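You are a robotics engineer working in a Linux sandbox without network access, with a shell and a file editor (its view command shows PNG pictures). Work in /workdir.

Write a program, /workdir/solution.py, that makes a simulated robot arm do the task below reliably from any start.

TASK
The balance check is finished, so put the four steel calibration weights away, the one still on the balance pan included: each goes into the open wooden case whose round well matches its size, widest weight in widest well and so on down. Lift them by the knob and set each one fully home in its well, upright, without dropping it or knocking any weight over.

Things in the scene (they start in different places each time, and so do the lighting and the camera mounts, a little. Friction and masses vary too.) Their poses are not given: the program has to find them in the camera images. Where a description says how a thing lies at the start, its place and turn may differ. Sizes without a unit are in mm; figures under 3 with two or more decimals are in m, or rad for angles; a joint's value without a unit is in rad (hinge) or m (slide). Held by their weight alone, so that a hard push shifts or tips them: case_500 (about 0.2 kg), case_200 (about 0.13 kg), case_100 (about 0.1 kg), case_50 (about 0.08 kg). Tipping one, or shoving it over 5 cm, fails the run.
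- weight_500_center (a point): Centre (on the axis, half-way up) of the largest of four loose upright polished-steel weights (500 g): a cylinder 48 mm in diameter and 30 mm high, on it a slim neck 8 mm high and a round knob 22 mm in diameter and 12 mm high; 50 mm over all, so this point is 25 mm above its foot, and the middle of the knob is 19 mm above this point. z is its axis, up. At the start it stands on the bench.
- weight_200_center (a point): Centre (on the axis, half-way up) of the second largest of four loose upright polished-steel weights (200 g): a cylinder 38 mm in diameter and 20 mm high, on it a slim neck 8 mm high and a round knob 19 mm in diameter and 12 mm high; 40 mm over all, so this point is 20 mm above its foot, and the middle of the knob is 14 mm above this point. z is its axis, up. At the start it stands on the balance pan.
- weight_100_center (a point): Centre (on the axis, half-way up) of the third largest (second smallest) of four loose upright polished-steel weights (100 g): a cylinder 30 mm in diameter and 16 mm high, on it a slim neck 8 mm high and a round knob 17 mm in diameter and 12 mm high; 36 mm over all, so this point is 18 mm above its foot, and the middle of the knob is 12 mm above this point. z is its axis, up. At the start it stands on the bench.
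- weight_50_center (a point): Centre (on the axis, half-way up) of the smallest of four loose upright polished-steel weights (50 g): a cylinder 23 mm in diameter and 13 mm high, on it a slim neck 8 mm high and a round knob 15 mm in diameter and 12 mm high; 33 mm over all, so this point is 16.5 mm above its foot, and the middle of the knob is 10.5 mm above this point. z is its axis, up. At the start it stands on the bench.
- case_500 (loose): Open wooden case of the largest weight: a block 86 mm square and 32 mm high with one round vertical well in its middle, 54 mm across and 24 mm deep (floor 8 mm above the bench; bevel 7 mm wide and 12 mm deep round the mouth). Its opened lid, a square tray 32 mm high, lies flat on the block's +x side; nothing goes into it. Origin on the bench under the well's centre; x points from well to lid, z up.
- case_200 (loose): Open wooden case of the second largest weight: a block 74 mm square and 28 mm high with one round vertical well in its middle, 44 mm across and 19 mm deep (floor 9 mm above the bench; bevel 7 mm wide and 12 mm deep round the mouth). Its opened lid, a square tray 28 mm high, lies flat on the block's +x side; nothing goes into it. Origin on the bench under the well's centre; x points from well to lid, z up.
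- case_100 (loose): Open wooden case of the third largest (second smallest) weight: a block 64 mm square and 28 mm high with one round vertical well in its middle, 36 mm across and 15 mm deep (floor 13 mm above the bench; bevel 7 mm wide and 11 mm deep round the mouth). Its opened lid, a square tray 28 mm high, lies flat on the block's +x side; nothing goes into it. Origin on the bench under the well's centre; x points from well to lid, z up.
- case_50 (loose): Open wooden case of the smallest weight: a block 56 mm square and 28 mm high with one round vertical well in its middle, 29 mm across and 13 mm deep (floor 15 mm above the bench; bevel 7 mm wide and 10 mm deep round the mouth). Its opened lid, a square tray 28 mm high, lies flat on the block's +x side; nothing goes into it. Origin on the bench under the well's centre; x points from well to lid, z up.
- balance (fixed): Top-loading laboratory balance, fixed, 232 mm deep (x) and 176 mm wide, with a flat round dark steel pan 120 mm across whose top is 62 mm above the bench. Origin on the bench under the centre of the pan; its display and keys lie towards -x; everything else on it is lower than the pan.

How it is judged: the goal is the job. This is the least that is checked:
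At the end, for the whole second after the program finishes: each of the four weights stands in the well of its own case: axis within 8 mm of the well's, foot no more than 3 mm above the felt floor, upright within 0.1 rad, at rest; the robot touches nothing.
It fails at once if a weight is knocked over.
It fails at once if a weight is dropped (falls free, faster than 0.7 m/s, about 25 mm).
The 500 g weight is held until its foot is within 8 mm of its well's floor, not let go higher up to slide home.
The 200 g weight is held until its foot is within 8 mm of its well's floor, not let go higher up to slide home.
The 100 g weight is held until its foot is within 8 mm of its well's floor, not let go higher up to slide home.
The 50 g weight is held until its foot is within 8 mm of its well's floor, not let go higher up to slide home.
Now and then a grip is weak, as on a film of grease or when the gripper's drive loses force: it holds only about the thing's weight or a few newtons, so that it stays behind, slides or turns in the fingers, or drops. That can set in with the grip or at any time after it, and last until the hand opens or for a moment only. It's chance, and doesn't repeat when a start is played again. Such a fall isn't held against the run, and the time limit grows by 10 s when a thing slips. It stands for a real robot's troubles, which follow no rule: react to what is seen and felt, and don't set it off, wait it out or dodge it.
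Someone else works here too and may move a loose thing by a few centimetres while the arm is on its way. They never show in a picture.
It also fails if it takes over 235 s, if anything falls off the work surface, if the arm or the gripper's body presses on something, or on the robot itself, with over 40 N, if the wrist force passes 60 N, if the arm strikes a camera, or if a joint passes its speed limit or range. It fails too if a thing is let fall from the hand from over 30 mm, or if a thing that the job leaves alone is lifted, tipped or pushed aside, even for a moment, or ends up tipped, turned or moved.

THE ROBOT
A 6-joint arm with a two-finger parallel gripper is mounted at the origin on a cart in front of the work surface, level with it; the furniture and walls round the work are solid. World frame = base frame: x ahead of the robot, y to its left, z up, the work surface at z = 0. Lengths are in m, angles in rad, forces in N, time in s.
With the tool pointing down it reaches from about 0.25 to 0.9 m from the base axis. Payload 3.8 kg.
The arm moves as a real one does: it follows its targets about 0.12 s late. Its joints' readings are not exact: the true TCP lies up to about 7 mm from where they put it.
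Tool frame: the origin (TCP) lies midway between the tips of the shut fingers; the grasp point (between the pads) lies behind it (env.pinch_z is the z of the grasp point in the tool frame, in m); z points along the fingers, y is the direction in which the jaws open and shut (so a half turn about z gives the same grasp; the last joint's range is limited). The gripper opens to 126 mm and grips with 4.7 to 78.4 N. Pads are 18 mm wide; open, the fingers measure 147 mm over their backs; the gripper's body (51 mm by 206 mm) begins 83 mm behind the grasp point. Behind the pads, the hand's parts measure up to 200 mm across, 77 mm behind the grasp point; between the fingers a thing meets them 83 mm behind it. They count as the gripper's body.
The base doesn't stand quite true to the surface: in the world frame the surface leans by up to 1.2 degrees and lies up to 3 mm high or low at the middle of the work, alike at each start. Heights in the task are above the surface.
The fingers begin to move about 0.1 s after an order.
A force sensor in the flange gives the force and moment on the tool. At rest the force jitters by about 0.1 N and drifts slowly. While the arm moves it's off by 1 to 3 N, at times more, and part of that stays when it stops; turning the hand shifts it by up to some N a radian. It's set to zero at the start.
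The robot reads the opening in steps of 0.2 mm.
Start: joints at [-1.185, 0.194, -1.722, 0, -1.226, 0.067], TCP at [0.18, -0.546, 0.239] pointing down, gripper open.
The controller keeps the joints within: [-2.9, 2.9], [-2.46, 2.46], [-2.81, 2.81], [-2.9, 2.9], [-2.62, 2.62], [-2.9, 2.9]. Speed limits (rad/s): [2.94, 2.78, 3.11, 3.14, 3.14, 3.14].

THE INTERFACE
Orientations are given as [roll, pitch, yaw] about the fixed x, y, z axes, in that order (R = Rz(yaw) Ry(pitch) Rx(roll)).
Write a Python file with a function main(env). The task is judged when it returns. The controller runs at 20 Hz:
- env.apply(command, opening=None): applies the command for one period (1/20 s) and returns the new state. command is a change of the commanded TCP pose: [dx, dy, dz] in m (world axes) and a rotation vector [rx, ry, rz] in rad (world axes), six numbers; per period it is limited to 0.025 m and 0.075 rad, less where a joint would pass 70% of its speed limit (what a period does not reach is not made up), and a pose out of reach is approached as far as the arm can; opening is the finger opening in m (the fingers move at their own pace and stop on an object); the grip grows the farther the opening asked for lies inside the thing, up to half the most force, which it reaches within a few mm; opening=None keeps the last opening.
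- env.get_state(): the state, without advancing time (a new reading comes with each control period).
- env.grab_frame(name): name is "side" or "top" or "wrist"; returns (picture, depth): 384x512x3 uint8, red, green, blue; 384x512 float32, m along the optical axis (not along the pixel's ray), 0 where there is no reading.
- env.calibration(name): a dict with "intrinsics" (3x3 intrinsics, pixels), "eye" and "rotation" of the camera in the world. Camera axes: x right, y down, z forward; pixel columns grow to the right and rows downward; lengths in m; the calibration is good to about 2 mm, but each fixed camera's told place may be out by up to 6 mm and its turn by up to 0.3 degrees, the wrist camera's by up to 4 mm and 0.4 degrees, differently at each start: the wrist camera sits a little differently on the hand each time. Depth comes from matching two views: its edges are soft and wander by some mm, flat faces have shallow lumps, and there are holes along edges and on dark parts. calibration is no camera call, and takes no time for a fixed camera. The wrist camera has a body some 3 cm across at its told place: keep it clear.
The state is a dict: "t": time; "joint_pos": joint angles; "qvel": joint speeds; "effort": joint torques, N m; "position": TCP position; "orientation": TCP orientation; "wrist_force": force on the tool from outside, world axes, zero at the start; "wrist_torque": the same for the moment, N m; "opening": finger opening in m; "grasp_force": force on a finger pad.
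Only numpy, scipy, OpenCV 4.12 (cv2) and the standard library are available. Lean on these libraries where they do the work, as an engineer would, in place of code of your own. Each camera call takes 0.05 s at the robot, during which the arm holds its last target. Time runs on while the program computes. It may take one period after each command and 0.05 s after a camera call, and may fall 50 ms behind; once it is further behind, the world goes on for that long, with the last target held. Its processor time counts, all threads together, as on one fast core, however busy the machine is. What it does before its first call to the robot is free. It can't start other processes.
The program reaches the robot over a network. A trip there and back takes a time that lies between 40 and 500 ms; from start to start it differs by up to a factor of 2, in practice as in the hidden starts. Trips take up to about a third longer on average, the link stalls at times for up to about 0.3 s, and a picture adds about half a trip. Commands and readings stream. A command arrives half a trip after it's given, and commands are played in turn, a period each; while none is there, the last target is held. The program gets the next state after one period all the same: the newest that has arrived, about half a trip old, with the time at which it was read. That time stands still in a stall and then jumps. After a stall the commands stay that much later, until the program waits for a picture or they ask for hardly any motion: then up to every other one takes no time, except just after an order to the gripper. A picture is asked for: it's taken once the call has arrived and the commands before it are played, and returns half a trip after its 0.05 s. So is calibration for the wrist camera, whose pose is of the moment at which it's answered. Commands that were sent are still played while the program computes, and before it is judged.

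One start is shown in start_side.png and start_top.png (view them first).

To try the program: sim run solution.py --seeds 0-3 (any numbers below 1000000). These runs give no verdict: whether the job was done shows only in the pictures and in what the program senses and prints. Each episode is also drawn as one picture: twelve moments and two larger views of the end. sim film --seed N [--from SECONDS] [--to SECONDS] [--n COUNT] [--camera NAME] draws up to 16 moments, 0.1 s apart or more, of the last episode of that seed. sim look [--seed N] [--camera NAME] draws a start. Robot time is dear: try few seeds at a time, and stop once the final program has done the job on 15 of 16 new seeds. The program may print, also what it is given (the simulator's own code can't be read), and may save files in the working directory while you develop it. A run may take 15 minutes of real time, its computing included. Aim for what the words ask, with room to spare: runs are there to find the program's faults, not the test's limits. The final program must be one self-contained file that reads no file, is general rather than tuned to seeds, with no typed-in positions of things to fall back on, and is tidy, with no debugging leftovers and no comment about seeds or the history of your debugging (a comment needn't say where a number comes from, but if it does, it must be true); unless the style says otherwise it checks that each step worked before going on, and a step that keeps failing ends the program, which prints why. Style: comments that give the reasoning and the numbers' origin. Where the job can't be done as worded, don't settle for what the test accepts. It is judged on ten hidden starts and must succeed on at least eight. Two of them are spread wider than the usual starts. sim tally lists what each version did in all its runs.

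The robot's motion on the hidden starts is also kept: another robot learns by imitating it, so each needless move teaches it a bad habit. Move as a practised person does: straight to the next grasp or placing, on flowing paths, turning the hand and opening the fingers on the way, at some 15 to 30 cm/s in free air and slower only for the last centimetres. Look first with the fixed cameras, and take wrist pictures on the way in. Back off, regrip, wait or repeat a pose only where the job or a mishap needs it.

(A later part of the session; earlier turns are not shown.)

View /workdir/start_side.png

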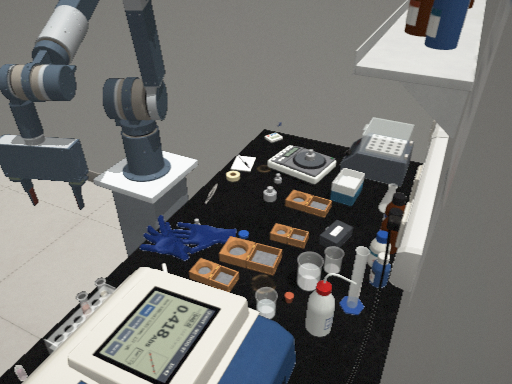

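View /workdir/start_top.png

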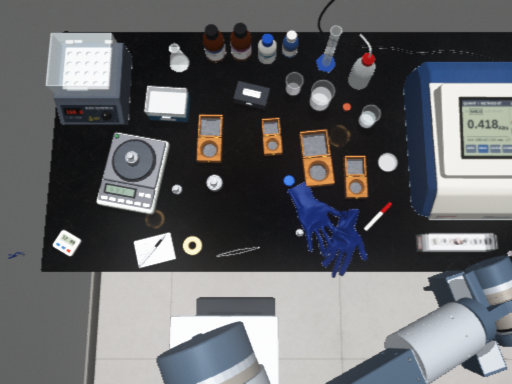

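```bash
cd /workdir && cat -n dbg_solution.py | sed -n 1,520p
```

```bash
cd /workdir && cat -n dbg_solution.py | sed -n 520,1100p
```

```text
     1	"""Put four steel calibration weights away, each into the well of its own wooden case.
     2	
     3	The top camera finds everything to within a centimetre or two.  The wrist camera,
     4	calibrated against the finger pads, then takes one picture on the way in to each
     5	grasp and each placing.  That gives about a millimetre relative to the hand, so
     6	the arm's own position error drops out.  The finger opening confirms which weight
     7	is held, the wrist force that it has landed, and a picture that it stands right.
     8	A weight that slips is looked for where it fell, and taken again by its knob.
     9	"""
    10	import itertools
    11	from collections import namedtuple
    12	
    13	import cv2
    14	import numpy as np
    15	from scipy import optimize
    16	from scipy.spatial.transform import Rotation
    17	
    18	cv2.setNumThreads(1)                # the time of all threads counts against the robot's clock
    19	
    20	# ---------------------------------------------------------------- the things
    21	# Sizes from the task description; `body` is the height of a weight's cylinder.
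    22	Kind = namedtuple("Kind", "name radius body knob_radius block case_height well_radius floor bevel_depth")
    23	KINDS = (
    24	    Kind("500 g", 0.0240, 0.030, 0.0110, 0.086, 0.032, 0.0270, 0.008, 0.012),
    25	    Kind("200 g", 0.0190, 0.020, 0.0095, 0.074, 0.028, 0.0220, 0.009, 0.012),
    26	    Kind("100 g", 0.0150, 0.016, 0.0085, 0.064, 0.028, 0.0180, 0.013, 0.011),
    27	    Kind("50 g", 0.0115, 0.013, 0.0075, 0.056, 0.028, 0.0145, 0.015, 0.010),
    28	)
    29	ON_PAN = KINDS[1]
    30	NECK, KNOB = 0.008, 0.012           # heights, alike for all four weights
    31	BEVEL_WIDTH = 0.007
    32	CASE_TOP = 0.030                    # within 2 mm for all four cases
    33	PAN_HEIGHT = 0.062
    34	REACH = (0.25, 0.90)
    35	
    36	BENCH_VALUE = 65                    # the black bench is darker than this to the top camera, even in glare
    37	
    38	UP = np.array([0.0, 0.0, 1.0])
    39	
    40	
    41	def knob_height(kind):
    42	    return kind.body + NECK + KNOB
    43	
    44	
    45	class Failure(Exception):
    46	    """A step that cannot be made to work; the text says why."""
    47	
    48	
    49	# ------------------------------------------------------------------ pictures
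    50	class View:
    51	    """One picture with the pose of its camera, and its pixels sorted by material."""
    52	
    53	    def __init__(self, frame, intrinsics, eye, rotation):
    54	        self.rgb, self.depth = frame
    55	        self.K, self.eye, self.R = intrinsics, np.asarray(eye), rotation
    56	        hue, sat, val = cv2.split(cv2.cvtColor(self.rgb, cv2.COLOR_RGB2HSV))
    57	        # Hue and saturation hardly change in shadow, so brightness is only used
    58	        # to tell things from the black bench.
    59	        self.wood = (hue >= 7) & (hue <= 22) & (sat > 95) & (val > 50)
    60	        self.wood |= (hue >= 7) & (hue <= 32) & (sat > 80) & (val > 250)    # overexposed, it turns yellow
    61	        self.blue = (hue >= 100) & (hue <= 130) & (sat > 110) & (val > 35)
    62	        self.grey = sat < 70
    63	        self.value = val
    64	        self.hand = np.zeros_like(self.grey)        # filled in for wrist pictures
    65	
    66	    def project(self, points):
    67	        local = (points - self.eye) @ self.R
    68	        return local[..., :2] / local[..., 2:] * self.K[[0, 1], [0, 1]] + self.K[:2, 2]
    69	
    70	    def rays(self, pixels):
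    71	        """World directions through pixels, scaled to unit length along the optical axis."""
    72	        flat = (np.asarray(pixels) - self.K[:2, 2]) / self.K[[0, 1], [0, 1]]
    73	        return np.concatenate([flat, np.ones_like(flat[..., :1])], -1) @ self.R.T
    74	
    75	    def at_height(self, pixels, z):
    76	        rays = self.rays(pixels)
    77	        return self.eye + rays * ((z - self.eye[2]) / rays[..., 2:])
    78	
    79	    def cloud(self):
    80	        """World point of every pixel; NaN where there is no depth."""
    81	        rows, cols = np.indices(self.depth.shape)
    82	        depth = np.where(self.depth > 0, self.depth, np.nan)
    83	        return self.eye + self.rays(np.stack([cols, rows], -1)) * depth[..., None]
    84	
    85	    def from_above(self, image, centre, yaw, cells, cell):
    86	        """Resample an image onto a level square grid: columns along yaw, rows to its left."""
    87	        axes = rot_z(yaw)[:, :2] * cell
    88	        corner = centre - axes.sum(1) * (cells - 1) / 2
    89	        homography = self.K @ self.R.T @ np.column_stack([axes, corner - self.eye])
    90	        return cv2.warpPerspective(image, homography, (cells, cells),
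    91	                                   flags=cv2.INTER_LINEAR | cv2.WARP_INVERSE_MAP)
    92	
    93	
    94	def rot_z(yaw):
    95	    return Rotation.from_euler("z", yaw).as_matrix()
    96	
    97	
    98	def euler_matrix(angles):
    99	    return Rotation.from_euler("xyz", angles).as_matrix()
   100	
   101	
   102	def blobs(mask, least):
   103	    """Pixel coordinates (column, row) of each connected part of at least `least` pixels."""
   104	    count, labels, stats, _ = cv2.connectedComponentsWithStats(mask.astype(np.uint8), connectivity=4)
   105	    for i in range(1, count):
   106	        x, y, w, h, area = stats[i]
   107	        if area >= least:
   108	            yield np.argwhere(labels[y:y + h, x:x + w] == i)[:, ::-1] + (x, y)
   109	
   110	
   111	def in_reach(point):
   112	    return REACH[0] < np.hypot(point[0], point[1]) < REACH[1]
   113	
   114	
   115	# ------------------------------------------------- overview from the top camera
   116	class Overview:
   117	    """The bench plane and the height of everything on it, as the top camera has them."""
   118	
   119	    def __init__(self, view):
   120	        self.view = view
   121	        self.points = view.cloud()
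   122	        x, y, z = np.moveaxis(self.points, -1, 0)
   123	        # The bench is within 3 mm and 1.2 degrees of z = 0; the camera adds some mm.
   124	        bare = (np.abs(z) < 0.025) & (view.value < BENCH_VALUE) & (np.hypot(x, y) < REACH[1])
   125	        p = self.points[bare][::7]
   126	        basis = np.column_stack([np.ones(len(p)), p[:, :2]])
   127	        self.plane = np.linalg.lstsq(basis, p[:, 2], rcond=None)[0]
   128	        self.height = z - self.bench(self.points)
   129	
   130	    def bench(self, point):
   131	        return self.plane[0] + point[..., :2] @ self.plane[1:]
   132	
   133	    def smooth_height(self, sigma):
   134	        known = np.isfinite(self.height).astype(np.float32)
   135	        total = cv2.GaussianBlur(np.nan_to_num(self.height).astype(np.float32), (0, 0), sigma)
   136	        return total / np.maximum(cv2.GaussianBlur(known, (0, 0), sigma), 1e-3)
   137	
   138	    def locate(self, pixels, height):
   139	        """Where pixels lie if they show something this high above the bench."""
   140	        rough = self.view.at_height(np.mean(pixels, 0), height)
   141	        return self.view.at_height(pixels, self.bench(rough) + height)
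   142	
   143	
   144	Case = namedtuple("Case", "origin yaw")
   145	CELL = 0.002                        # grid of the template search
   146	LID_WALL, LID_GAP = 0.005, 0.003    # read off the pictures: the tray's wall, the gap at its hinge
   147	
   148	
   149	def case_template(kind):
   150	    """Positive on wood, negative on felt and on a margin round the case; also the well's cell."""
   151	    half, margin = kind.block / 2, 0.008
   152	    reach = round((half + margin) / CELL)
   153	    y, x = np.mgrid[-reach:reach + 1, -reach:reach + round(kind.block / CELL) + 1] * CELL
   154	    wood = (np.abs(y) <= half) & (np.abs(x - half) <= kind.block)
   155	    wood &= np.hypot(x, y) > kind.well_radius
   156	    wood &= np.maximum(np.abs(x - kind.block), np.abs(y)) > half - LID_WALL
   157	    # The lid's thin walls alone tell which way the case points, so they count threefold.
   158	    plus = wood * np.where(x > half, 3.0, 1.0)
   159	    template = 0.5 * plus / plus.sum() - 0.5 * ~wood / (~wood).sum()
   160	    return template.astype(np.float32), reach
   161	
   162	
   163	TEMPLATES = {kind: case_template(kind) for kind in KINDS}
   164	
   165	
   166	def match_cases(view, wood, hidden, centre, yaws, kinds, span):
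   167	    """Best (score, Case) for each kind in a square of side `span` round centre, a point at lid height.
   168	
   169	    A perfect match scores 1; hidden pixels count neither for nor against.
   170	    """
   171	    evidence = np.where(hidden, 0, np.where(wood, 1, -1)).astype(np.float32)
   172	    cells = int(span / CELL)
   173	    best = {}
   174	    for yaw in yaws:
   175	        plan = view.from_above(evidence, centre, yaw, cells, CELL)
   176	        for kind in kinds:
   177	            template, well = TEMPLATES[kind]
   178	            _, score, _, corner = cv2.minMaxLoc(cv2.matchTemplate(plan, template, cv2.TM_CCORR))
   179	            if kind not in best or score > best[kind][0]:
   180	                offset = (np.add(corner, well) - (cells - 1) / 2) * CELL
   181	                best[kind] = score, Case(centre + rot_z(yaw) @ (*offset, -CASE_TOP), yaw)
   182	    return best
   183	
   184	
   185	def square_direction(view, pixels, centre, span):
   186	    """Direction of a patch's straight edges, modulo a quarter turn; round edges cancel out."""
   187	    patch = np.zeros(view.value.shape, np.float32)
   188	    patch[pixels[:, 1], pixels[:, 0]] = 1
   189	    plan = cv2.GaussianBlur(view.from_above(patch, centre, 0.0, int(span / CELL), CELL), (0, 0), 2)
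   190	    along_y, along_x = np.gradient(plan)
   191	    slope = along_x + 1j * along_y
   192	    return np.angle(np.sum(np.abs(slope) ** 2 * np.exp(4j * np.angle(slope)))) / 4
   193	
   194	
   195	def find_cases(top):
   196	    """All four cases: the way of dealing the wooden patches to the four sizes that matches best."""
   197	    view = top.view
   198	    found = {kind: [] for kind in KINDS}
   199	    low_wood = view.wood & ~(top.height > 0.07)
   200	    for pixels in blobs(cv2.morphologyEx(low_wood.astype(np.uint8), cv2.MORPH_CLOSE, np.ones((2, 2))), 120):
   201	        points = top.locate(pixels, CASE_TOP)
   202	        centre = points.mean(0)
   203	        if not in_reach(centre):
   204	            continue
   205	        span = max(2 * np.linalg.norm(points - centre, axis=1).max() + 0.04, 0.22)
   206	        yaws = square_direction(view, pixels, centre, span) + np.arange(4) * np.pi / 2
   207	        for kind, match in match_cases(view, low_wood, view.blue, centre, yaws, KINDS, span).items():
   208	            found[kind].append(match)
   209	
   210	    def apart(deal):
   211	        return all(np.linalg.norm(a.origin - b.origin) > 0.045
   212	                   for (_, a), (_, b) in itertools.combinations(deal, 2))
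   213	
   214	    deals = itertools.product(*(sorted(found[k], key=lambda m: -m[0])[:4] for k in KINDS))
   215	    deal = max(filter(apart, deals), key=lambda d: sum(score for score, _ in d), default=None)
   216	    if deal is None:
   217	        raise Failure("the top camera does not show four wooden cases")
   218	    return {kind: case for kind, (_, case) in zip(KINDS, deal)}
   219	
   220	
   221	def case_covers(kind, case, point):
   222	    x, y, _ = (point - case.origin) @ rot_z(case.yaw)
   223	    return abs(x - kind.block / 2) < kind.block and abs(y) < kind.block / 2
   224	
   225	
   226	def find_pan_weight(top):
   227	    """Foot of the weight on the balance: the highest bump whose surroundings are all at about the pan's height."""
   228	    height = top.smooth_height(1.5)
   229	    ring = cv2.circle(np.zeros((21, 21), np.uint8), (10, 10), 10, 1)       # 3 cm from the middle
   230	    lowest, highest = cv2.erode(height, ring), cv2.dilate(height, ring)
   231	    on_pan = (lowest > PAN_HEIGHT - 0.022) & (highest < PAN_HEIGHT + 0.016)
   232	    on_pan &= np.hypot(top.points[..., 0], top.points[..., 1]) < REACH[1]
   233	    _, bump, _, peak = cv2.minMaxLoc(np.where(on_pan, height - highest, 0))
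   234	    if bump < 0.008:
   235	        raise Failure("the top camera shows no weight on the balance")
   236	    return top.locate([peak], PAN_HEIGHT + ON_PAN.body + NECK)[0] - UP * (ON_PAN.body + NECK)
   237	
   238	
   239	Spot = namedtuple("Spot", "foot doubt")
   240	
   241	
   242	def steel_spots(top, cases):
   243	    """Small grey patches that may be weights on the bench, each with its misfit to every kind."""
   244	    view, height = top.view, top.smooth_height(1.0)
   245	    cross = cv2.getStructuringElement(cv2.MORPH_CROSS, (3, 3))
   246	    near_blue = cv2.dilate(view.blue.astype(np.uint8), cross, iterations=2)
   247	    bright = view.grey & (view.value > BENCH_VALUE)
   248	    spots = []
   249	    for pixels in blobs(cv2.morphologyEx(bright.astype(np.uint8), cv2.MORPH_OPEN, cross), 8):
   250	        if len(pixels) > 400:
   251	            continue
   252	        points = top.locate(pixels, 0.025)
   253	        centre, radius = cv2.minEnclosingCircle((points[:, :2] * 1000).astype(np.float32))
   254	        foot = np.array([*centre, 0.0]) / 1000
   255	        foot[2] = top.bench(foot)
   256	        if not in_reach(foot) or any(case_covers(k, c, foot) for k, c in cases.items()):
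   257	            continue
   258	        spread = np.linalg.eigvalsh(np.cov(points[:, :2].T))
   259	        oval = 1 - np.sqrt(spread[0] / spread[1])
   260	        rise = height[pixels[:, 1], pixels[:, 0]].max()
   261	        # A glove may hide all but the knob: there a patch can be smaller, less round and higher.
   262	        lenient = 3.0 if near_blue[pixels[:, 1], pixels[:, 0]].any() else 1.0
   263	        doubt = {}
   264	        for kind in KINDS:
   265	            # Blur and perspective add about 1.5 mm to the radius; the soft depth
   266	            # shows about 1.5 times the body's height.
   267	            wider = radius / 1000 - kind.radius - 0.0015
   268	            higher = rise - 1.5 * kind.body
   269	            doubt[kind] = ((wider / (0.0015 * (lenient if wider < 0 else 1))) ** 2
   270	                           + (higher / (0.004 * (np.sqrt(lenient) if higher > 0 else 1))) ** 2
   271	                           + (oval / (0.07 * lenient)) ** 2)
   272	        spots.append(Spot(foot, doubt))
   273	    return spots
   274	
   275	
   276	def deal_spots(spots, kinds):
   277	    """Give each kind its own spot, with the least misfit over all."""
   278	    if len(spots) < len(kinds):
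   279	        raise Failure("the top camera does not show all the weights")
   280	    rows, cols = optimize.linear_sum_assignment([[spot.doubt[kind] for spot in spots] for kind in kinds])
   281	    return {kinds[r]: spots[c] for r, c in zip(rows, cols)}
   282	
   283	
   284	# ------------------------------------------------ close looks with the wrist camera
   285	Knob = namedtuple("Knob", "top radius axis")
   286	Hold = namedtuple("Hold", "foot pitch")     # foot in the tool frame; the hand's pitch that sets the weight upright
   287	
   288	
   289	def measure_knob(view, points, pixels):
   290	    """The knob that crowns a patch of steel pixels, and how much longer than wide its outline is."""
   291	    cloud = points[pixels[:, 1], pixels[:, 0]]
   292	    pixels, cloud = (a[np.isfinite(cloud[:, 2])] for a in (pixels, cloud))
   293	    if len(cloud) < 60:
   294	        return None, None
   295	    crown = cloud[cloud[:, 2] > np.percentile(cloud[:, 2], 95) - 0.005]
   296	    top, axis = crown.mean(0), UP
   297	    # Settle on the plane of the top face, leaving out its soft rim.
   298	    for _ in range(4):
   299	        off = np.linalg.norm(crown - top, axis=1)
   300	        face = crown[off <= np.percentile(off, 55)]
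   301	        if len(face) < 20:
   302	            return None, None
   303	        top = face.mean(0)
   304	        slope = np.linalg.lstsq(face[:, :2] - top[:2], face[:, 2] - top[2], rcond=None)[0]
   305	        axis = np.append(-slope, 1) / np.hypot(np.linalg.norm(slope), 1)
   306	        below = (top - cloud) @ axis
   307	        crown = cloud[(np.abs(below) < 0.002) & (np.linalg.norm(cloud - top, axis=1) < 0.02)]
   308	    # The outline 8 mm below the face takes in that much of the knob's near wall,
   309	    # so its middle is the axis 4 mm down.
   310	    rays = view.rays(pixels[(below < 0.008) & (np.linalg.norm(cloud - top, axis=1) < 0.02)])
   311	    outline = view.eye + rays * ((top - 0.004 * axis - view.eye) @ axis / (rays @ axis))[:, None]
   312	    _, narrow, wide = np.sqrt(np.abs(np.linalg.eigvalsh(np.cov(outline.T))))
   313	    # A disc's radius is twice its standard deviation.
   314	    return Knob(outline.mean(0) + 0.004 * axis, 2 * narrow, axis), wide / narrow
   315	
   316	
   317	def bulge(points, knob):
   318	    """How far the middle of a knob's face stands above its rim, from a quadratic fit.
   319	
   320	    Real knobs show up to about 2 mm, the round side of a toppled weight 3 mm or more.
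   321	    """
   322	    local = (points.reshape(-1, 3) - knob.top) @ np.linalg.svd(knob.axis[None])[2].T
   323	    h, x, y = local[(np.hypot(local[:, 1], local[:, 2]) < 0.65 * knob.radius) & (np.abs(local[:, 0]) < 0.004)].T
   324	    xx, xy, yy, *_ = np.linalg.lstsq(np.column_stack([x * x, 2 * x * y, y * y, x, y, np.ones_like(x)]), h, rcond=None)[0]
   325	    return np.abs(np.linalg.eigvalsh([[xx, xy], [xy, yy]])).max() * knob.radius ** 2
   326	
   327	
   328	def steel_patches(view, points):
   329	    """Pixels of each grey thing that is no wider than a knob or a toppled weight and stands clear of all round it."""
   330	    # Unknown pixels are set far too high, so that they never pass for ground, and
   331	    # gloves 1 cm too low, since a knob may barely show above one.
   332	    z = np.where(np.isfinite(points[..., 2]) & ~view.hand, points[..., 2], 1)
   333	    z = cv2.medianBlur((z - 0.01 * (view.blue & (z < 1))).astype(np.float32), 5)
   334	    # Opening with this window (some 33 mm at the usual range) leaves the ground.
   335	    proud = z - cv2.morphologyEx(z, cv2.MORPH_OPEN, np.ones((55, 55), np.uint8)) > 0.009
   336	    return blobs(proud & view.grey & (z < 1), 100)
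   337	
   338	
   339	def find_knobs(view, points):
   340	    """Every knob in the picture that faces roughly up."""
   341	    measured = (measure_knob(view, points, pixels) for pixels in steel_patches(view, points))
   342	    return [knob for knob, length in measured if knob and 0.004 < knob.radius < 0.0135 and length < 1.9]
   343	
   344	
   345	def fit_weight(cloud, kind, unpack, starts):
   346	    """Fit a weight's shape to points; unpack turns the unknowns into (knob's top, axis).
   347	
   348	    Returns the best unknowns from all the starts, and the share of points within 1.5 mm of the shape.
   349	    """
   350	    cloud = cloud[::max(len(cloud) // 250, 1)]
   351	    radius = np.array([kind.knob_radius, kind.knob_radius / 2, kind.radius])
   352	    length = np.array([KNOB, NECK, kind.body])
   353	    middle = np.cumsum(length) - length / 2
   354	
   355	    def distance_mm(unknowns):
   356	        top, axis = unpack(unknowns)
   357	        down = (top - cloud) @ axis
   358	        out = np.linalg.norm(cloud - top + down[:, None] * axis, axis=1)[:, None] - radius
   359	        along = np.abs(down[:, None] - middle) - length / 2
   360	        outside = np.hypot(np.maximum(out, 0), np.maximum(along, 0))
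   361	        return 1000 * (outside + np.minimum(np.maximum(out, along), 0)).min(1)
   362	
   363	    best = min((optimize.least_squares(distance_mm, start, loss="cauchy", f_scale=0.7, x_scale="jac",
   364	                                       ftol=1e-3, max_nfev=25) for start in starts), key=lambda fit: fit.cost)
   365	    return best.x, np.mean(np.abs(best.fun) < 1.5)
   366	
   367	
   368	def find_tipped(view, points, kind, near):
   369	    """The knob of a weight that leans far over or lies on its side within 12 cm of near; or None."""
   370	    def unpack(unknowns):
   371	        lean, heading = unknowns[3:]
   372	        axis = np.array([np.sin(lean) * np.cos(heading), np.sin(lean) * np.sin(heading), np.cos(lean)])
   373	        return unknowns[:3] + axis * knob_height(kind) / 2, axis
   374	
   375	    def shows_steel(point, radius):
   376	        col, row = np.clip(np.round(view.project(point)).astype(int), 0, np.array(view.depth.shape[::-1]) - 1)
   377	        return not view.hand[row, col] and np.linalg.norm(points[row, col] - point) < radius + 0.006
   378	
   379	    found = []
   380	    for pixels in steel_patches(view, points):
   381	        cloud = points[pixels[:, 1], pixels[:, 0]]
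   382	        cloud = cloud[np.isfinite(cloud[:, 2])]
   383	        middle = cloud.mean(0)
   384	        if np.linalg.norm(middle[:2] - near[:2]) > 0.12 or np.ptp(cloud, axis=0).max() > 0.07:
   385	            continue
   386	        # Knob and body may be separate patches, and the lower parts in neither.
   387	        around = points[view.grey & ~view.hand & (np.linalg.norm(points - middle, axis=2) < knob_height(kind) * 0.8)]
   388	        around = around[around[:, 2] > max(cloud[:, 2].max() - 1.4 * kind.radius, cloud[:, 2].min() - 0.004)]
   389	        profile = 2 * (kind.radius * kind.body + kind.knob_radius * KNOB)
   390	        if len(around) < 0.5 * profile * (view.K[0, 0] / np.linalg.norm(middle - view.eye)) ** 2:
   391	            continue
   392	        centre = around.mean(0) - UP * 0.6 * kind.radius
   393	        unknowns, share = fit_weight(around, kind, unpack, [(*centre, 1.2, h) for h in np.arange(6) * np.pi / 3])
   394	        top, axis = unpack(unknowns)
   395	        print('   tipped', len(around), share, top * 1e3, axis)  # DBG
   396	        if (share > 0.8 and -0.4 < axis[2] < np.cos(0.15) and shows_steel(top - axis * KNOB / 2, kind.knob_radius)
   397	                and shows_steel(top - axis * (KNOB + NECK + kind.body / 2), kind.radius)):
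   398	            found.append((share, Knob(top, kind.knob_radius, axis)))
   399	    return max(found, key=lambda item: item[0], default=(0, None))[1]
   400	
   401	
   402	def find_hold(view, points, state, kind, expected):
   403	    """How the weight sits in the fingers, from the strip of it that shows between the pads; or None."""
   404	    local = (points - state["position"]) @ euler_matrix(state["orientation"])
   405	    x, y, z = np.moveaxis(local, -1, 0)
   406	    strip = local[view.grey & (np.abs(y) < 0.6 * kind.knob_radius) & (np.abs(x) < 0.05) & (z > -0.035) & (z < 0.022)]
   407	    if len(strip) < 100:
   408	        return None
   409	
   410	    def unpack(unknowns):
   411	        # The pads centre the knob, and let it turn only about y.
   412	        x, z, pitch = unknowns
   413	        axis = np.array([-np.sin(pitch), 0, -np.cos(pitch)])
   414	        return np.array([x, 0, z]) + axis * KNOB / 2, axis
   415	
   416	    upper = np.percentile(strip[:, 2], 10) + KNOB / 2
   417	    unknowns, share = fit_weight(strip, kind, unpack, [(0, upper, expected.pitch + turn) for turn in (-0.25, 0.25)])
   418	    top, axis = unpack(unknowns)
   419	    print('   hold', unknowns * (1e3, 1e3, 1), share)  # DBG
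   420	    if share < 0.6:
   421	        return None
   422	    # The depth smears the knob's far edge, which draws the fit about 0.9 mm away from the camera.
   423	    foot = top - axis * knob_height(kind) + (0.0009, 0, 0)
   424	    return Hold(foot, unknowns[2] if abs(unknowns[2]) > 0.07 else 0.0)      # less is not worth a turn of the hand
   425	
   426	
   427	def case_edges(kind, eye):
   428	    """Points on the borders of a case's wood, as seen from eye, and their directions away from the wood.
   429	
   430	    All in the case's frame.  Where a wall faces the camera, the border is at its foot.
   431	    """
   432	    half = kind.block / 2
   433	    across = np.linspace(-0.85 * half, 0.85 * half, 24)
   434	    points = [(-half, y) for y in across] + [(3 * half + LID_GAP, y) for y in across[::2]]
   435	    normals = [(-1, 0)] * len(across) + [(1, 0)] * len(across[::2])
   436	    for side in (-1, 1):
   437	        for x in (*across, *(across[::2] + kind.block)):
   438	            points.append((x, side * half))
   439	            normals.append((0, side))
   440	    outer = len(points)
   441	    for angle in np.linspace(0, 2 * np.pi, 48, endpoint=False):
   442	        inward = -np.array([np.cos(angle), np.sin(angle)])
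   443	        points.append(-inward * kind.well_radius)
   444	        normals.append(inward)
   445	    points, normals = np.array(points), np.array(normals, float)
   446	    facing = np.sum((eye[:2] - points) * normals, 1) > 0
   447	    z = np.where(facing, 0.0, kind.case_height)
   448	    z[outer:] = np.where(facing[outer:], kind.floor, kind.case_height - kind.bevel_depth)
   449	    return np.column_stack([points, z]), np.column_stack([normals, 0 * z])
   450	
   451	
   452	def fit_case(view, points, kind, case):
   453	    """Pull a roughly placed case onto the picture: height from the depth, the rest from colour edges.
   454	
   455	    Returns None unless most of the edges in sight lie within 1 mm of the fit, and fix it both ways.
   456	    """
   457	    local = (points[view.wood & ~view.hand] - case.origin) @ rot_z(case.yaw)
   458	    face = local[(np.abs(local[:, :2]).max(1) < kind.block / 2 - 0.002)
   459	                 & (np.hypot(local[:, 0], local[:, 1]) > kind.well_radius + BEVEL_WIDTH + 0.002)]
   460	    if len(face) < 200:
   461	        return None
   462	    origin, yaw = case.origin + UP * (np.median(face[:, 2]) - kind.case_height), case.yaw
   463	
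   464	    rgb = view.rgb.astype(np.float32)
   465	    warmth = np.maximum(rgb[..., 0] - rgb[..., 2], 0)       # high on wood only
   466	    # Anything that stands above the case hides its edges: hand, held weight, a glove.
   467	    covered = cv2.dilate((points[..., 2] > origin[2] + kind.case_height + 0.004).astype(np.float32), np.ones((7, 7)))
   468	    for search in (0.006, 0.003, 0.002):
   469	        R = rot_z(yaw)
   470	        edge, normal = case_edges(kind, (view.eye - origin) @ R)
   471	        steps = np.linspace(-search, search, 25)
   472	        probes = view.project(origin + (edge[:, None] + normal[:, None] * steps[:, None]) @ R.T).astype(np.float32)
   473	        profile = cv2.remap(warmth, probes, None, cv2.INTER_LINEAR, borderMode=cv2.BORDER_REPLICATE)
   474	        hidden = cv2.remap(covered, probes, None, cv2.INTER_NEAREST, borderValue=1).any(1)
   475	        fall = np.maximum(profile[:, :-1] - profile[:, 1:], 0)
   476	        sharp = np.where(fall > 0.5 * fall.max(1, keepdims=True), fall, 0)
   477	        offset = sharp @ (steps[:-1] + steps[1:]) / 2 / (sharp.sum(1) + 1e-6)
   478	        seen = ~hidden & (profile[:, -1] < 0.6 * profile[:, 0] - 8)
   479	        if seen.sum() < 20:
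   480	            return None
   481	        effect = np.column_stack([normal[:, :2], np.cross(edge, normal)[:, 2]])[seen]
   482	        fit = optimize.least_squares(lambda move: (effect @ move - offset[seen]) * 1000, np.zeros(3),
   483	                                     jac=lambda _: effect * 1000, loss="cauchy", f_scale=search * 250)
   484	        origin, yaw = origin + R @ (*fit.x[:2], 0), yaw + fit.x[2]
   485	    agree = np.abs(fit.fun) < 1
   486	    along, sideways = np.sum(effect[agree, :2] ** 2, 0)
   487	    print('   fit', agree.sum(), np.sum(~hidden), round(along), round(sideways))  # DBG
   488	    return Case(origin, yaw) if agree.sum() > 0.55 * np.sum(~hidden) and along > 8 and sideways > 20 else None
   489	
   490	
   491	def find_case(view, points, kind, last):
   492	    """The case where it was last seen or, if it has been moved, within 8 cm of there; or None."""
   493	    above = points[..., 2] - last.origin[2]
   494	    wood = view.wood & ~(above < 0.012)         # bright wood also casts a glow on the bench
   495	    hidden = view.blue | view.hand | (above > kind.case_height + 0.02)
   496	    centre = last.origin + rot_z(last.yaw) @ (kind.block / 2, 0, CASE_TOP)
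   497	    for shift, turn in ((0.02, 8), (0.08, 40)):
   498	        yaws = last.yaw + np.radians(np.arange(-turn, turn + 1, 4))
   499	        _, rough = match_cases(view, wood, hidden, centre, yaws, [kind], 2 * (kind.block + shift + 0.01))[kind]
   500	        case = fit_case(view, points, kind, rough)
   501	        if case:
   502	            return case
   503	    return None
   504	
   505	
   506	# ------------------------------------------------------------------- the arm
   507	PERIOD = 0.05
   508	ARM_LAG = 0.12
   509	# The red pads in the tool frame (half width, thickness, upper and lower end),
   510	# fitted to wrist pictures of the open hand.
   511	PAD = (0.0081, 0.0024, -0.0512, -0.0043)
   512	FAST, RISE, NEAR, SLOW = 0.27, 0.16, 0.12, 0.04     # m/s
   513	TURN_RATE, TILT_RATE = 1.2, 0.6                     # rad/s; together under the controller's 1.5
   514	
   515	
   516	class Mishap(Exception):
   517	    """Something went wrong that another try may mend."""
   518	
   519	
   520	def pose_at(point, yaw, pitch=0.0):
```

```text
   520	def pose_at(point, yaw, pitch=0.0):
   521	    return np.array([*point, yaw, pitch])
   522	
   523	
   524	def hand_rotation(pose):
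   525	    return euler_matrix([np.pi, pose[4], pose[3]])
   526	
   527	
   528	def camera_offset(view, opening):
   529	    """How far the wrist camera sits from its told place, from where it sees the two pads.
   530	
   531	    view has its pose in the tool frame.  The outline of each pad is compared
   532	    with that of a box by how far it extends in 24 directions.  The told place is
   533	    good to 4 mm, and is kept if the pads are not seen or the answer is far beyond that.
   534	    """
   535	    red, green, blue = cv2.split(cv2.blur(view.rgb.astype(np.float32), (3, 3)))
   536	    is_red = red - 1.15 * np.maximum(green, blue) > 2
   537	    angles = np.linspace(0, 2 * np.pi, 24, endpoint=False)
   538	    directions = np.stack([np.cos(angles), np.sin(angles)])
   539	    pads = []
   540	    for side in (-1, 1):
   541	        corners = np.array(list(itertools.product(
   542	            (-PAD[0], PAD[0]), (side * opening / 2, side * (opening / 2 + PAD[1])), PAD[2:])))
   543	        window = np.zeros(is_red.shape, np.uint8)
   544	        cv2.fillConvexPoly(window, cv2.convexHull(view.project(corners).astype(np.int32)), 1)
   545	        patch = max(blobs(is_red & (cv2.dilate(window, np.ones((41, 41))) > 0), 500), key=len, default=None)
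   546	        if patch is None:
   547	            return np.zeros(3)
   548	        pads.append((corners, (patch @ directions).max(0) + 0.3))
   549	
   550	    def misfit(offset_mm):
   551	        return np.concatenate([(view.project(corners - offset_mm / 1000) @ directions).max(0) - extent
   552	                               for corners, extent in pads])
   553	
   554	    offset = optimize.least_squares(misfit, np.zeros(3), loss="soft_l1", f_scale=0.5).x / 1000
   555	    return offset if np.linalg.norm(offset) < 0.007 else np.zeros(3)
   556	
   557	
   558	class Arm:
   559	    """The arm.  A pose is (x, y, z, yaw, pitch) of the TCP; at pitch 0 the hand points straight down."""
   560	
   561	    def __init__(self, env):
   562	        self.env = env
   563	        told = env.calibration("wrist")
   564	        before = env.get_state()["t"]
   565	        frame = env.grab_frame("wrist")
   566	        self.state = env.get_state()
   567	        # A picture takes one and a half trips and a period.  An order shows in the
   568	        # readings after a trip (up to a third longer on average) and the arm's lag.
   569	        trip = np.clip((self.state["t"] - before - PERIOD) / 1.5, 0.04, 0.5)
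   570	        self.delay = 1.2 * trip + ARM_LAG
   571	        R = euler_matrix(self.state["orientation"])
   572	        self.intrinsics = told["intrinsics"]
   573	        self.camera_eye = (told["eye"] - self.state["position"]) @ R
   574	        self.camera_R = R.T @ euler_matrix(told["rotation"])
   575	        self.camera_eye += camera_offset(View(frame, self.intrinsics, self.camera_eye, self.camera_R),
   576	                                         self.state["opening"])
   577	        self.pose = pose_at(self.state["position"], self.state["orientation"][2])      # as commanded
   578	        self.velocity = np.zeros(5)
   579	        self.trims = 0
   580	        self.owed_turn = np.zeros(3)        # orientation still to be made up
   581	        self.stalled = 0.0                  # time for which the readings have stood still since the last picture
   582	        self.opening = None
   583	        self.tare()
   584	
   585	    def tare(self):
   586	        self.rest_force = np.array(self.state["wrist_force"])
   587	
   588	    @property
   589	    def force(self):
   590	        return self.state["wrist_force"] - self.rest_force
   591	
   592	    def feels(self, limit):
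   593	        return np.linalg.norm(self.force) > limit
   594	
   595	    def step(self, pose):
   596	        move = pose - self.pose
   597	        turn = Rotation.from_matrix(hand_rotation(pose) @ hand_rotation(self.pose).T).as_rotvec()
   598	        repaid = np.clip(self.owed_turn, -0.008, 0.008)
   599	        self.owed_turn -= repaid
   600	        before = self.state["t"]
   601	        self.state = self.env.apply([*move[:3], *(turn + repaid)], self.opening)
   602	        self.stalled += PERIOD * (self.state["t"] == before)
   603	        self.pose, self.velocity = np.array(pose), move
   604	
   605	    def hold(self, seconds, until=lambda: False):
   606	        for _ in range(round(seconds / PERIOD)):
   607	            self.step(self.pose)
   608	            if until():
   609	                return True
   610	        return False
   611	
   612	    def glide(self, legs, until=lambda: False, blend=0.45):
   613	        """Pass through (pose, speed) legs in one flowing motion; True if `until` cut it short.
   614	
   615	        The polyline is averaged over `blend` seconds, which rounds its corners
   616	        and eases the start and the stop.
   617	        """
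   618	        poses = np.array([self.pose] + [pose for pose, _ in legs])
   619	        spans = [max(np.linalg.norm(move[:3]) / speed, abs(move[3]) / TURN_RATE, abs(move[4]) / TILT_RATE, 1e-6)
   620	                 for move, (_, speed) in zip(np.diff(poses, axis=0), legs)]
   621	        times = np.append(0, np.cumsum(spans))
   622	        window = np.hanning(round(blend / PERIOD) + 2)[1:-1]
   623	        ticks = np.arange(2 - len(window), np.ceil(times[-1] / PERIOD) + len(window)) * PERIOD
   624	        path = np.column_stack([np.convolve(np.interp(ticks, times, axis), window / window.sum(), "valid")
   625	                                for axis in poses.T])
   626	        for pose in path:
   627	            self.step(pose)
   628	            if until():
   629	                self.brake()
   630	                return True
   631	        return False
   632	
   633	    def brake(self):
   634	        while np.linalg.norm(self.velocity[:3]) > 0.002:
   635	            self.step(self.pose + 0.55 * self.velocity)
   636	
   637	    def trim(self):
   638	        """Call at rest in free air: averages out the offset between commanded and read position."""
   639	        offset = self.state["position"] - self.pose[:3]
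   640	        twist = Rotation.from_matrix(hand_rotation(self.pose) @ euler_matrix(self.state["orientation"]).T)
   641	        if twist.magnitude() > 0.02:        # a joint's speed limit has cut a move short
   642	            self.trims, self.owed_turn = 0, twist.as_rotvec()
   643	        self.trims += 1
   644	        self.pose[:3] += offset / self.trims
   645	
   646	    def look(self, settle=0.2):
   647	        """Wrist view and its points.  The lagging arm must have come to rest, or the pose is not the picture's."""
   648	        # After a stall the link catches up by skipping idle commands, so send more of them.
   649	        self.hold(settle + min(self.stalled, 0.3))
   650	        self.stalled = 0.0
   651	        frame = self.env.grab_frame("wrist")
   652	        self.state = self.env.get_state()
   653	        self.tare()
   654	        tcp, R = self.state["position"], euler_matrix(self.state["orientation"])
   655	        view = View(frame, self.intrinsics, tcp + R @ self.camera_eye, R @ self.camera_R)
   656	        points = view.cloud()
   657	        x, y, z = np.moveaxis((points - tcp) @ R, -1, 0)
   658	        fingers = (z < 0.003) & (np.abs(x) < 0.03) & (np.abs(np.abs(y) - self.state["opening"] / 2 - 0.009) < 0.011)
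   659	        view.hand = cv2.dilate((fingers | (z < -0.035)).astype(np.uint8), np.ones((7, 7))) > 0
   660	        return view, points
   661	
   662	
   663	# ------------------------------------------------------------------- the job
   664	GRASP_DEPTH = 0.0155    # fingertips below a knob's top: about the middle of the neck, 4.5 mm above the body
   665	SPARE = 0.020           # opening beyond the knob's width
   666	GRIP = 0.008            # opening to ask for: well inside every knob, so the grip is full
   667	PAD_GIVE = 0.0011       # at full grip the opening reads this much less than the knob's width (measured)
   668	FIRM = 20.0             # N on a pad; about half the full grip
   669	TOUCH = 3.0             # N; the sensor's error is about 1 N on a slow descent
   670	BUMP = 15.0             # N; well over the sensor's 3 N of error in motion
   671	STRIKE = 25.0           # N; leaves room for a 5 N load and for the drift when the hand turns
   672	TRAVEL_HEIGHT = 0.072   # clears the tallest weight in its case (58 mm) by 14 mm
   673	BODY_BACK = 0.088       # the hand's wide parts begin 77 mm behind the grasp point, 11.5 mm behind the tips
   674	TRIES = 5
   675	
   676	
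   677	def hand_parts(obstacles, pose, margin):
   678	    """Each obstacle's z in the tool frame, and the z at which the hand's body or camera ends above it."""
   679	    x, y, z = ((obstacles - pose[:3]) @ hand_rotation(pose)).T
   680	    body = (np.abs(x) < 0.026 + margin) & (np.abs(y) < 0.103 + margin)
   681	    # The camera is told to be 83 mm ahead of the TCP and 179 mm above it, and is 3 cm across.
   682	    camera = (x > 0) & (x < 0.10 + margin) & (np.abs(y) < 0.03 + margin)
   683	    return z, margin - np.where(body, BODY_BACK, np.where(camera, 0.16, np.inf))
   684	
   685	
   686	def in_the_way(obstacles, pose, margin):
   687	    z, hand = hand_parts(obstacles, pose, margin)
   688	    return z < hand
   689	
   690	
   691	def bearing(point):
   692	    return np.arctan2(point[1], point[0])
   693	
   694	
   695	def wrist_allows(pose):
   696	    """The last joint (range 2.9 rad) stands at the TCP's bearing less the yaw; a tilt can add to that."""
   697	    return abs(bearing(pose) - pose[3]) < min(2.4, 2.85 - 1.3 * abs(pose[4]))
   698	
   699	
   700	def free_yaw(obstacles, tcp, kind, wanted, margin, pitch=0.0):
   701	    """The yaw nearest to `wanted` at which the open fingers and the hand have room at tcp."""
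   702	    distance = np.linalg.norm(obstacles[:, :2] - tcp[:2], axis=1)
   703	    around = obstacles[(distance > kind.radius + margin) & (distance < 0.15 + 0.1 * abs(pitch))
   704	                       & (obstacles[:, 2] > tcp[2] - 0.003)]
   705	    finger_back = kind.knob_radius + SPARE / 2 + 0.0105     # a finger is (147 - 126) / 2 mm thick
   706	
   707	    def cost(yaw):
   708	        x, y, _ = ((around - tcp) @ rot_z(yaw)).T
   709	        hits = (np.abs(x) < 0.009 + margin) & (np.abs(y) < finger_back + margin)
   710	        hits |= in_the_way(around, pose_at(tcp, yaw, pitch), 2 * margin)
   711	        # Of two equal turns, take the one that the base is making anyway.
   712	        return 0.3 * hits.sum() + abs(yaw - wanted) + 0.1 * abs(yaw - bearing(tcp))
   713	
   714	    yaws = wanted + np.radians(np.arange(-100, 101, 10))
   715	    return min((yaw for yaw in yaws if wrist_allows(pose_at(tcp, yaw, pitch))), key=cost)
   716	
   717	
   718	def tipped_grasp(obstacles, knob):
   719	    """Pose from which to take a tipped weight by its knob.
   720	
   721	    The hand tilts along the weight's axis, but of a large lean it takes only half:
   722	    it tilts the other way by the rest to set the weight down.
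   723	    """
   724	    lean = np.arccos(knob.axis[2])
   725	    tilt = min(lean, max(0.6, lean / 2))
   726	    heading = bearing(knob.axis)
   727	    back, lower_edge = (euler_matrix([0, tilt, heading]) @ v for v in (UP, (1, 0, 0)))
   728	    # Held askew, the knob goes nearer the tips, and off-centre so that their lower corners clear the ground.
   729	    askew = min((lean - tilt) / 0.6, 1)
   730	    depth = (1 - askew) * (GRASP_DEPTH - KNOB / 2) + askew * 0.004
   731	    tcp = knob.top - knob.axis * KNOB / 2 - depth * back - askew * 0.0025 * lower_edge
   732	    # The knob may rest on that ground: keep the corners (9 mm from the middle) 3 mm above its underside.
   733	    underside = knob.top[2] - knob.axis[2] * KNOB / 2 - knob.radius
   734	    tcp[2] += askew * max(underside + 0.003 - (tcp[2] - 0.009 * np.sin(tilt)), 0)
   735	    poses = [pose_at(tcp, heading + turns * np.pi, tilt * (-1) ** turns) for turns in (-1, 0, 1)]
   736	    poses = [pose for pose in poses if wrist_allows(pose) and in_the_way(obstacles, pose, 0.005).sum() < 4]
   737	    if not poses:
   738	        raise Failure("a weight has tipped over where the hand has no room to take it")
   739	    return min(poses, key=lambda pose: abs(pose[3]))
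   740	
   741	
   742	class Job:
   743	    """What is known of the scene, and the steps of the work."""
   744	
   745	    def __init__(self, env):
   746	        self.env = env
   747	        self.top = top = self.overview()
   748	        self.arm = Arm(env)
   749	        self.start = self.arm.pose.copy()
   750	        self.cases = find_cases(top)
   751	        on_bench = [kind for kind in KINDS if kind != ON_PAN]
   752	        self.feet = {kind: spot.foot for kind, spot in deal_spots(steel_spots(top, self.cases), on_bench).items()}
   753	        self.feet[ON_PAN] = find_pan_weight(top)
   754	        self.todo = list(KINDS)
   755	        self.seen_cases = set()     # those that the wrist camera has measured
   756	        self.shifts = []            # from where the top camera put things to where the wrist camera found them
   757	        self.fallen = set()         # weights that may no longer stand level
   758	        self.last_held, self.first_empty = self.start[:3], None     # TCP just before and after a slip
   759	        self.searched = []          # places that turned out to hold no weight
   760	        # What the hand must steer round: all that stands on the bench but the soft gloves.
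   761	        # The arm itself is higher than 0.3 m, or close to its TCP.
   762	        height = cv2.medianBlur(np.nan_to_num(top.height).astype(np.float32), 3)
   763	        arm = cv2.dilate((height > 0.3).astype(np.uint8), np.ones((9, 9))) > 0
   764	        glove = top.view.blue & (height < 0.07)
   765	        points = top.points[(height > 0.014) & np.isfinite(top.height) & ~arm & ~glove][::2]
   766	        points = points[(np.linalg.norm(points[:, :2] - self.start[:2], axis=1) > 0.12)
   767	                        & (np.hypot(points[:, 0], points[:, 1]) < REACH[1] + 0.1)]
   768	        # The weights will move, so they are left out here and added where they are known to be.
   769	        for kind, foot in self.feet.items():
   770	            points = points[(np.linalg.norm(points[:, :2] - foot[:2], axis=1) > kind.radius + 0.012)
   771	                            | (points[:, 2] < foot[2] + 0.005)]
   772	        self.fixtures = points
   773	        self.obstacles = points
   774	
   775	    def top_error(self):
   776	        """What the wrist camera has had to add to the top camera's places so far."""
   777	        # That error stays under 2 cm; a larger shift is somebody's doing.
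   778	        shifts = [shift for shift in self.shifts if np.hypot(*shift[:2]) < 0.02]
< truncated lines 260-357 >
...f in_full_view(knob):
   877	            col, row = np.round(view.project(knob.top)).astype(int)
   878	            reach = int((kind.knob_radius + 0.001) * view.K[0, 0] / np.linalg.norm(knob.top - view.eye))
   879	            window = view.hand[max(row - reach, 0):row + reach, max(col - reach, 0):col + reach]
   880	            return window.size == (2 * reach) ** 2 and not window.any()
   881	
   882	        # Until a weight has been held, the top camera may have mistaken it for another.
   883	        others = [self.feet[other] for other in KINDS
   884	                  if other != kind and (other not in self.todo or kind in self.fallen)]
   885	        knobs = [knob for knob in find_knobs(view, points) if doubt(knob) < 20 and in_full_view(knob)
   886	                 and all(np.linalg.norm(knob.top[:2] - foot[:2]) > 0.018 for foot in others)]
   887	        if kind not in self.fallen:
   888	            return min(knobs, key=doubt)._replace(axis=UP) if knobs else None
   889	        upright = [knob for knob in knobs if knob.axis[2] > np.cos(0.15) and bulge(points, knob) < 0.0025]
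   890	        return min(upright, key=doubt) if upright else find_tipped(view, points, kind, self.feet[kind])
   891	
   892	    def approach(self, kind):
   893	        """Come in over the weight and see it from close by; returns its knob and the solid things round it."""
   894	        arm = self.arm
   895	        grasp = self.feet[kind] + UP * (knob_height(kind) - GRASP_DEPTH)
   896	        arm.opening = 2 * kind.knob_radius + SPARE
   897	        yaw = free_yaw(self.obstacles, grasp, kind, 0.0, 0.01)
   898	        # Stop 2 cm short, so that the fingers do not hide a weight that has been moved.
   899	        self.travel(pose_at(grasp + rot_z(yaw) @ (-0.02, 0, 0.06), yaw))
   900	        view, points = arm.look()
   901	        arm.trim()
   902	        knob = self.recognise(view, points, kind, 0.03)
   903	        if knob is None:
   904	            self.search(kind)
   905	            raise Mishap("it was not where it was expected")
   906	        print('   knob', kind.name, (knob.top - UP * knob_height(kind) - self.feet[kind]) * 1e3, round(knob.radius * 1e3, 1), knob.axis, 'track', (arm.state['position'] - arm.pose[:3]) * 1e3)  # DBG
   907	        foot = knob.top - UP * knob_height(kind)
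   908	        if kind not in self.fallen:
   909	            self.shifts.append(foot - self.feet[kind])
   910	        elif case_covers(kind, self.cases[kind], foot):     # it fell on its own case, and may have shifted it
   911	            self.measure_case(view, points, kind)
   912	        self.feet[kind] = foot
   913	        return knob, points[::2, ::2][(~view.hand & ~view.blue & np.isfinite(points[..., 2]))[::2, ::2]]
   914	
   915	    def search(self, kind):
   916	        """Find a missing weight: from higher up, or else with the top camera and the arm out of its way."""
   917	        self.travel(self.arm.pose + (0, 0, 0.09, 0, 0))
   918	        knob = self.recognise(*self.arm.look(), kind, 0.08)
   919	        if knob:
   920	            self.feet[kind] = knob.top - UP * knob_height(kind)
   921	            return
   922	        self.searched.append(self.feet[kind])
   923	        self.travel(self.start)
   924	        self.arm.hold(0.2)
   925	        taken = self.searched + [self.feet[other] for other in self.todo if other != kind]
   926	        spots = [spot for spot in steel_spots(self.overview(), self.cases) if spot.doubt[kind] < 30
   927	                 and all(np.linalg.norm(spot.foot[:2] - place[:2]) > 0.025 for place in taken)]
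   928	        if not spots:
   929	            raise Failure(f"the {kind.name} weight is nowhere to be seen")
   930	        self.feet[kind] = min(spots, key=lambda spot: spot.doubt[kind]).foot
   931	
   932	    def is_seated(self, kind, knob):
   933	        """A well leaves its weight 3 mm of play, and one caught on the bevel is at least 3 mm high."""
   934	        off = knob.top - self.cases[kind].origin - UP * (kind.floor + knob_height(kind))
   935	        return np.hypot(*off[:2]) < 0.0055 and -0.004 < off[2] < 0.0025 and knob.axis[2] > np.cos(0.15)
   936	
   937	    def pick(self, kind, knob, solid):
   938	        """Grip the knob; returns the kind of weight that its width shows it to be, and how it is held."""
   939	        arm = self.arm
   940	        if knob.axis[2] > np.cos(0.15):
   941	            knob = knob._replace(axis=UP)
   942	            tcp = knob.top - GRASP_DEPTH * UP
   943	            grasp = pose_at(tcp, free_yaw(solid, tcp, kind, arm.pose[3], 0.005))
   944	        else:
   945	            grasp = tipped_grasp(np.vstack([self.obstacles, solid]), knob)
   946	        R = hand_rotation(grasp)
   947	        back = pose_at(-R[:, 2], 0.0)
   948	        above = grasp + 0.03 * back
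   949	        if grasp[4]:
   950	            # Turning the hand shifts the force reading, so turn first and then take a new zero.
   951	            turned = grasp + 0.06 * back
   952	            turned[2] = max(turned[2], arm.pose[2])
   953	            arm.glide([(turned, NEAR)])
   954	            arm.hold(arm.delay)
   955	            arm.tare()
   956	            if np.abs(euler_matrix(arm.state["orientation"]) - R).max() > 0.06:
   957	                raise Failure(f"the {kind.name} weight has tipped over in a direction that the wrist cannot follow")
   958	        elif np.linalg.norm(above[:2] - arm.pose[:2]) > 0.04:       # it has moved: cross over before going down
   959	            above[2] = max(above[2], arm.pose[2] - 0.01)
   960	        if arm.glide([(above, NEAR), (grasp + 0.008 * back, NEAR), (grasp, SLOW)], lambda: arm.feels(BUMP), blend=0.3):
   961	            raise Mishap("the fingers met something on the way down")
   962	
   963	        for _ in range(2):
   964	            arm.opening = GRIP
   965	            firm = arm.hold(arm.delay + 0.8, lambda: arm.state["grasp_force"] > FIRM)
   966	            width = arm.state["opening"] + PAD_GIVE
   967	            held = min(self.todo, key=lambda other: abs(width - 2 * other.knob_radius))
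   968	            print('   grasp', arm.state['t'], arm.state["opening"], arm.state["grasp_force"], (arm.state['position'] - grasp[:3]) * 1e3, arm.force, grasp[3:], arm.state['joint_pos'])  # DBG
   969	            if firm and abs(width - 2 * held.knob_radius) < 0.0009 and not arm.feels(BUMP):
   970	                self.feet[held], self.feet[kind] = self.feet[kind], self.feet[held]
   971	                foot = knob.top - knob.axis * knob_height(held)
   972	                return held, Hold((foot - grasp[:3]) @ R, -np.arcsin(knob.axis @ R[:, 0]))
   973	            # A weak grip is worth closing again on the spot; a wrong width needs a new look.
   974	            arm.opening = 2 * kind.knob_radius + SPARE
   975	            arm.hold(0.4)
   976	            if firm or width < 2 * kind.knob_radius - 0.003:
   977	                break
   978	        raise Mishap("the fingers did not close firmly on its knob")
   979	
   980	    # -- setting it into its well
   981	    def slipped_out(self, kind):
   982	        """Whether the fingers have shut on nothing; notes where they were when that began."""
   983	        state = self.arm.state
   984	        if state["opening"] > 2 * kind.knob_radius - 0.0035:
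   985	            self.last_held, self.first_empty = state["position"], None
   986	        elif self.first_empty is None:
   987	            self.first_empty = state["position"]
   988	        return self.first_empty is not None
   989	
   990	    def check_held(self, kind):
   991	        """If the weight is gone, note where to look for it and raise a Mishap."""
   992	        if not self.slipped_out(kind):
   993	            return
   994	        # Readings are missed while a picture is awaited; of that time, most is spent at the later place.
   995	        place = 0.3 * self.last_held + 0.7 * self.first_empty
   996	        if np.linalg.norm(place[:2] - self.feet[kind][:2]) > 0.015:       # or else it stayed behind
   997	            under = self.fixtures[np.linalg.norm(self.fixtures[:, :2] - place[:2], axis=1) < 0.03, 2]
   998	            self.feet[kind] = np.array([*place[:2], under.max(initial=self.top.bench(place) + 0.015)])
   999	        self.fallen.add(kind)
  1000	        raise Mishap("it slipped out of the fingers")
  1001	
  1002	    def expected_case(self, kind):
  1003	        """The case as last measured, or else as the top camera saw it, less that camera's error."""
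  1004	        case = self.cases[kind]
  1005	        return case if kind in self.seen_cases else Case(case.origin + self.top_error(), case.yaw)
  1006	
  1007	    def measure_case(self, view, points, kind):
  1008	        """Update the case from a wrist picture; False if it is not seen."""
  1009	        case = find_case(view, points, kind, self.expected_case(kind))
  1010	        if case:
  1011	            print('   case', (case.origin - self.expected_case(kind).origin) * 1e3, round(case.yaw - self.cases[kind].yaw, 2), self.arm.pose[3])  # DBG
  1012	            if kind not in self.seen_cases:
  1013	                self.shifts.append(case.origin - self.cases[kind].origin)
  1014	            self.seen_cases.add(kind)
  1015	            self.cases[kind] = case
  1016	        return case is not None
  1017	
  1018	    def place(self, kind, hold):
  1019	        """Carry the held weight to its case, set it down on the felt and let go."""
  1020	        arm = self.arm
  1021	        self.check_held(kind)
  1022	        for attempt in range(3):
  1023	            case = self.expected_case(kind)
  1024	            hang = hold.foot[2] + kind.radius * abs(np.sin(hold.pitch))
  1025	            # The fingers stay over the case's own block: only tall neighbours matter.
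  1026	            tall = self.obstacles[self.obstacles[:, 2] > case.origin[2] + 0.05]
  1027	            # A hand that leant far back towards the base would line up with the forearm, where the
  1028	            # wrist is singular, so then it is turned to lean sideways.
  1029	            sideways = bearing(case.origin) + np.copysign(np.pi / 2, arm.pose[3] - bearing(case.origin))
  1030	            yaw = free_yaw(tall, case.origin + UP * (kind.floor + hang), kind,
  1031	                           sideways if hold.pitch < -0.35 else 0.0, 0.01, hold.pitch)
  1032	            # Straight over the well, so that a slip lands in it and not on an edge.  The weight hides
  1033	            # part of the case from there; further tries look from farther back and higher up.
  1034	            hover = case.origin + UP * (TRAVEL_HEIGHT + hang) + attempt * rot_z(yaw) @ (-0.025, 0, 0.015)
  1035	            self.travel(pose_at(hover, yaw), hang, lambda: self.slipped_out(kind))
  1036	            self.check_held(kind)
  1037	            view, points = arm.look()
  1038	            arm.trim()
  1039	            self.check_held(kind)
  1040	            hold = find_hold(view, points, arm.state, kind, hold) or hold
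  1041	            print('   foot', (hold.foot - UP * (knob_height(kind) - GRASP_DEPTH)) * 1e3, hold.pitch, arm.state['grasp_force'])  # DBG
  1042	            if not self.measure_case(view, points, kind):
  1043	                trouble = "the wrist camera does not show its case"
  1044	            elif not self.lower(kind, hold):
  1045	                trouble = "it does not go down to the floor of its well"
  1046	            else:
  1047	                return self.release(kind)
  1048	            self.report(kind, trouble)
  1049	        raise Failure(f"3 tries to set down the {kind.name} weight failed; the last: {trouble}")
  1050	
  1051	    def lower(self, kind, hold):
  1052	        """Bring the foot down the middle of the well until it lands; True if that is on the floor."""
  1053	        arm = self.arm
  1054	        floor = self.cases[kind].origin + UP * kind.floor
  1055	        for _ in range(3):
  1056	            yaw = arm.pose[3]
  1057	            home = floor - hand_rotation(pose_at(floor, yaw, hold.pitch)) @ hold.foot
  1058	            was_firm = arm.state["grasp_force"] > FIRM
  1059	
  1060	            def at(height):
  1061	                return pose_at(home + UP * height, yaw, hold.pitch)
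  1062	
  1063	            def weakened():
  1064	                return was_firm and arm.state["grasp_force"] < FIRM
  1065	
  1066	            def stop():
  1067	                return self.slipped_out(kind) or weakened() or arm.force[2] > TOUCH
  1068	
  1069	            # Until the hand is within `overlap` of home the weight can still fall clear of the fingers,
  1070	            # which would then shut and land on its knob.  Easing through that height for as long as the
  1071	            # readings are late keeps such a landing to 2 or 3 mm.
  1072	            overlap = floor[2] + knob_height(kind) - home[2]
  1073	            mouth = max(kind.case_height - kind.floor + 0.003, overlap + 0.005)
  1074	            # Heights are good to about half a millimetre and the arm is stiff (5 to 20 N/mm): aim that much low.
  1075	            legs = [(mouth + 0.018, NEAR), (mouth, NEAR), (overlap + 0.001, SLOW),
  1076	                    (overlap - 0.002, 0.003 / arm.delay), (0.003, SLOW), (-0.0005, SLOW / 2)]
  1077	            heights = np.minimum.accumulate([arm.pose[2] - home[2]] + [max(height, -0.0005) for height, _ in legs])
  1078	            stopped = arm.glide([(at(height), speed) for height, (_, speed) in zip(heights[1:], legs)], stop, blend=0.3)
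  1079	            stopped = stopped or arm.hold(arm.delay, stop)
  1080	            if not stopped and was_firm:
  1081	                # Not felt yet: creep on, so slowly that the late readings cost only 1 mm.
  1082	                arm.glide([(at(-0.005), 0.001 / arm.delay)], stop, blend=PERIOD)
  1083	            self.check_held(kind)
  1084	            touched, gap = arm.force[2] > TOUCH, arm.state["position"][2] - home[2]
  1085	            print('   touch', touched, weakened(), arm.state['t'], (arm.state['position'] - home) * 1e3, (arm.pose[:3] - home) * 1e3, arm.force, arm.state['joint_pos'])  # DBG
  1086	            if touched and gap < 0.0025:
  1087	                return True
  1088	
  1089	            # It may have slid in a weak grip, and then lands early or unfelt: see where its foot really is.
  1090	            if touched:
  1091	                arm.glide([(at(max(gap - 0.001, arm.pose[2] - home[2])), SLOW)], blend=0.15)
  1092	            view, points = arm.look()
  1093	            self.check_held(kind)
  1094	            hold = find_hold(view, points, arm.state, kind, hold)
  1095	            if hold is None:
  1096	                return False
  1097	            off = arm.state["position"] + hand_rotation(arm.pose) @ hold.foot - floor
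  1098	            print('   off', off * 1e3)  # DBG
  1099	            if off[2] < 0.002 and np.hypot(*off[:2]) < 0.005:
  1100	                return True
```

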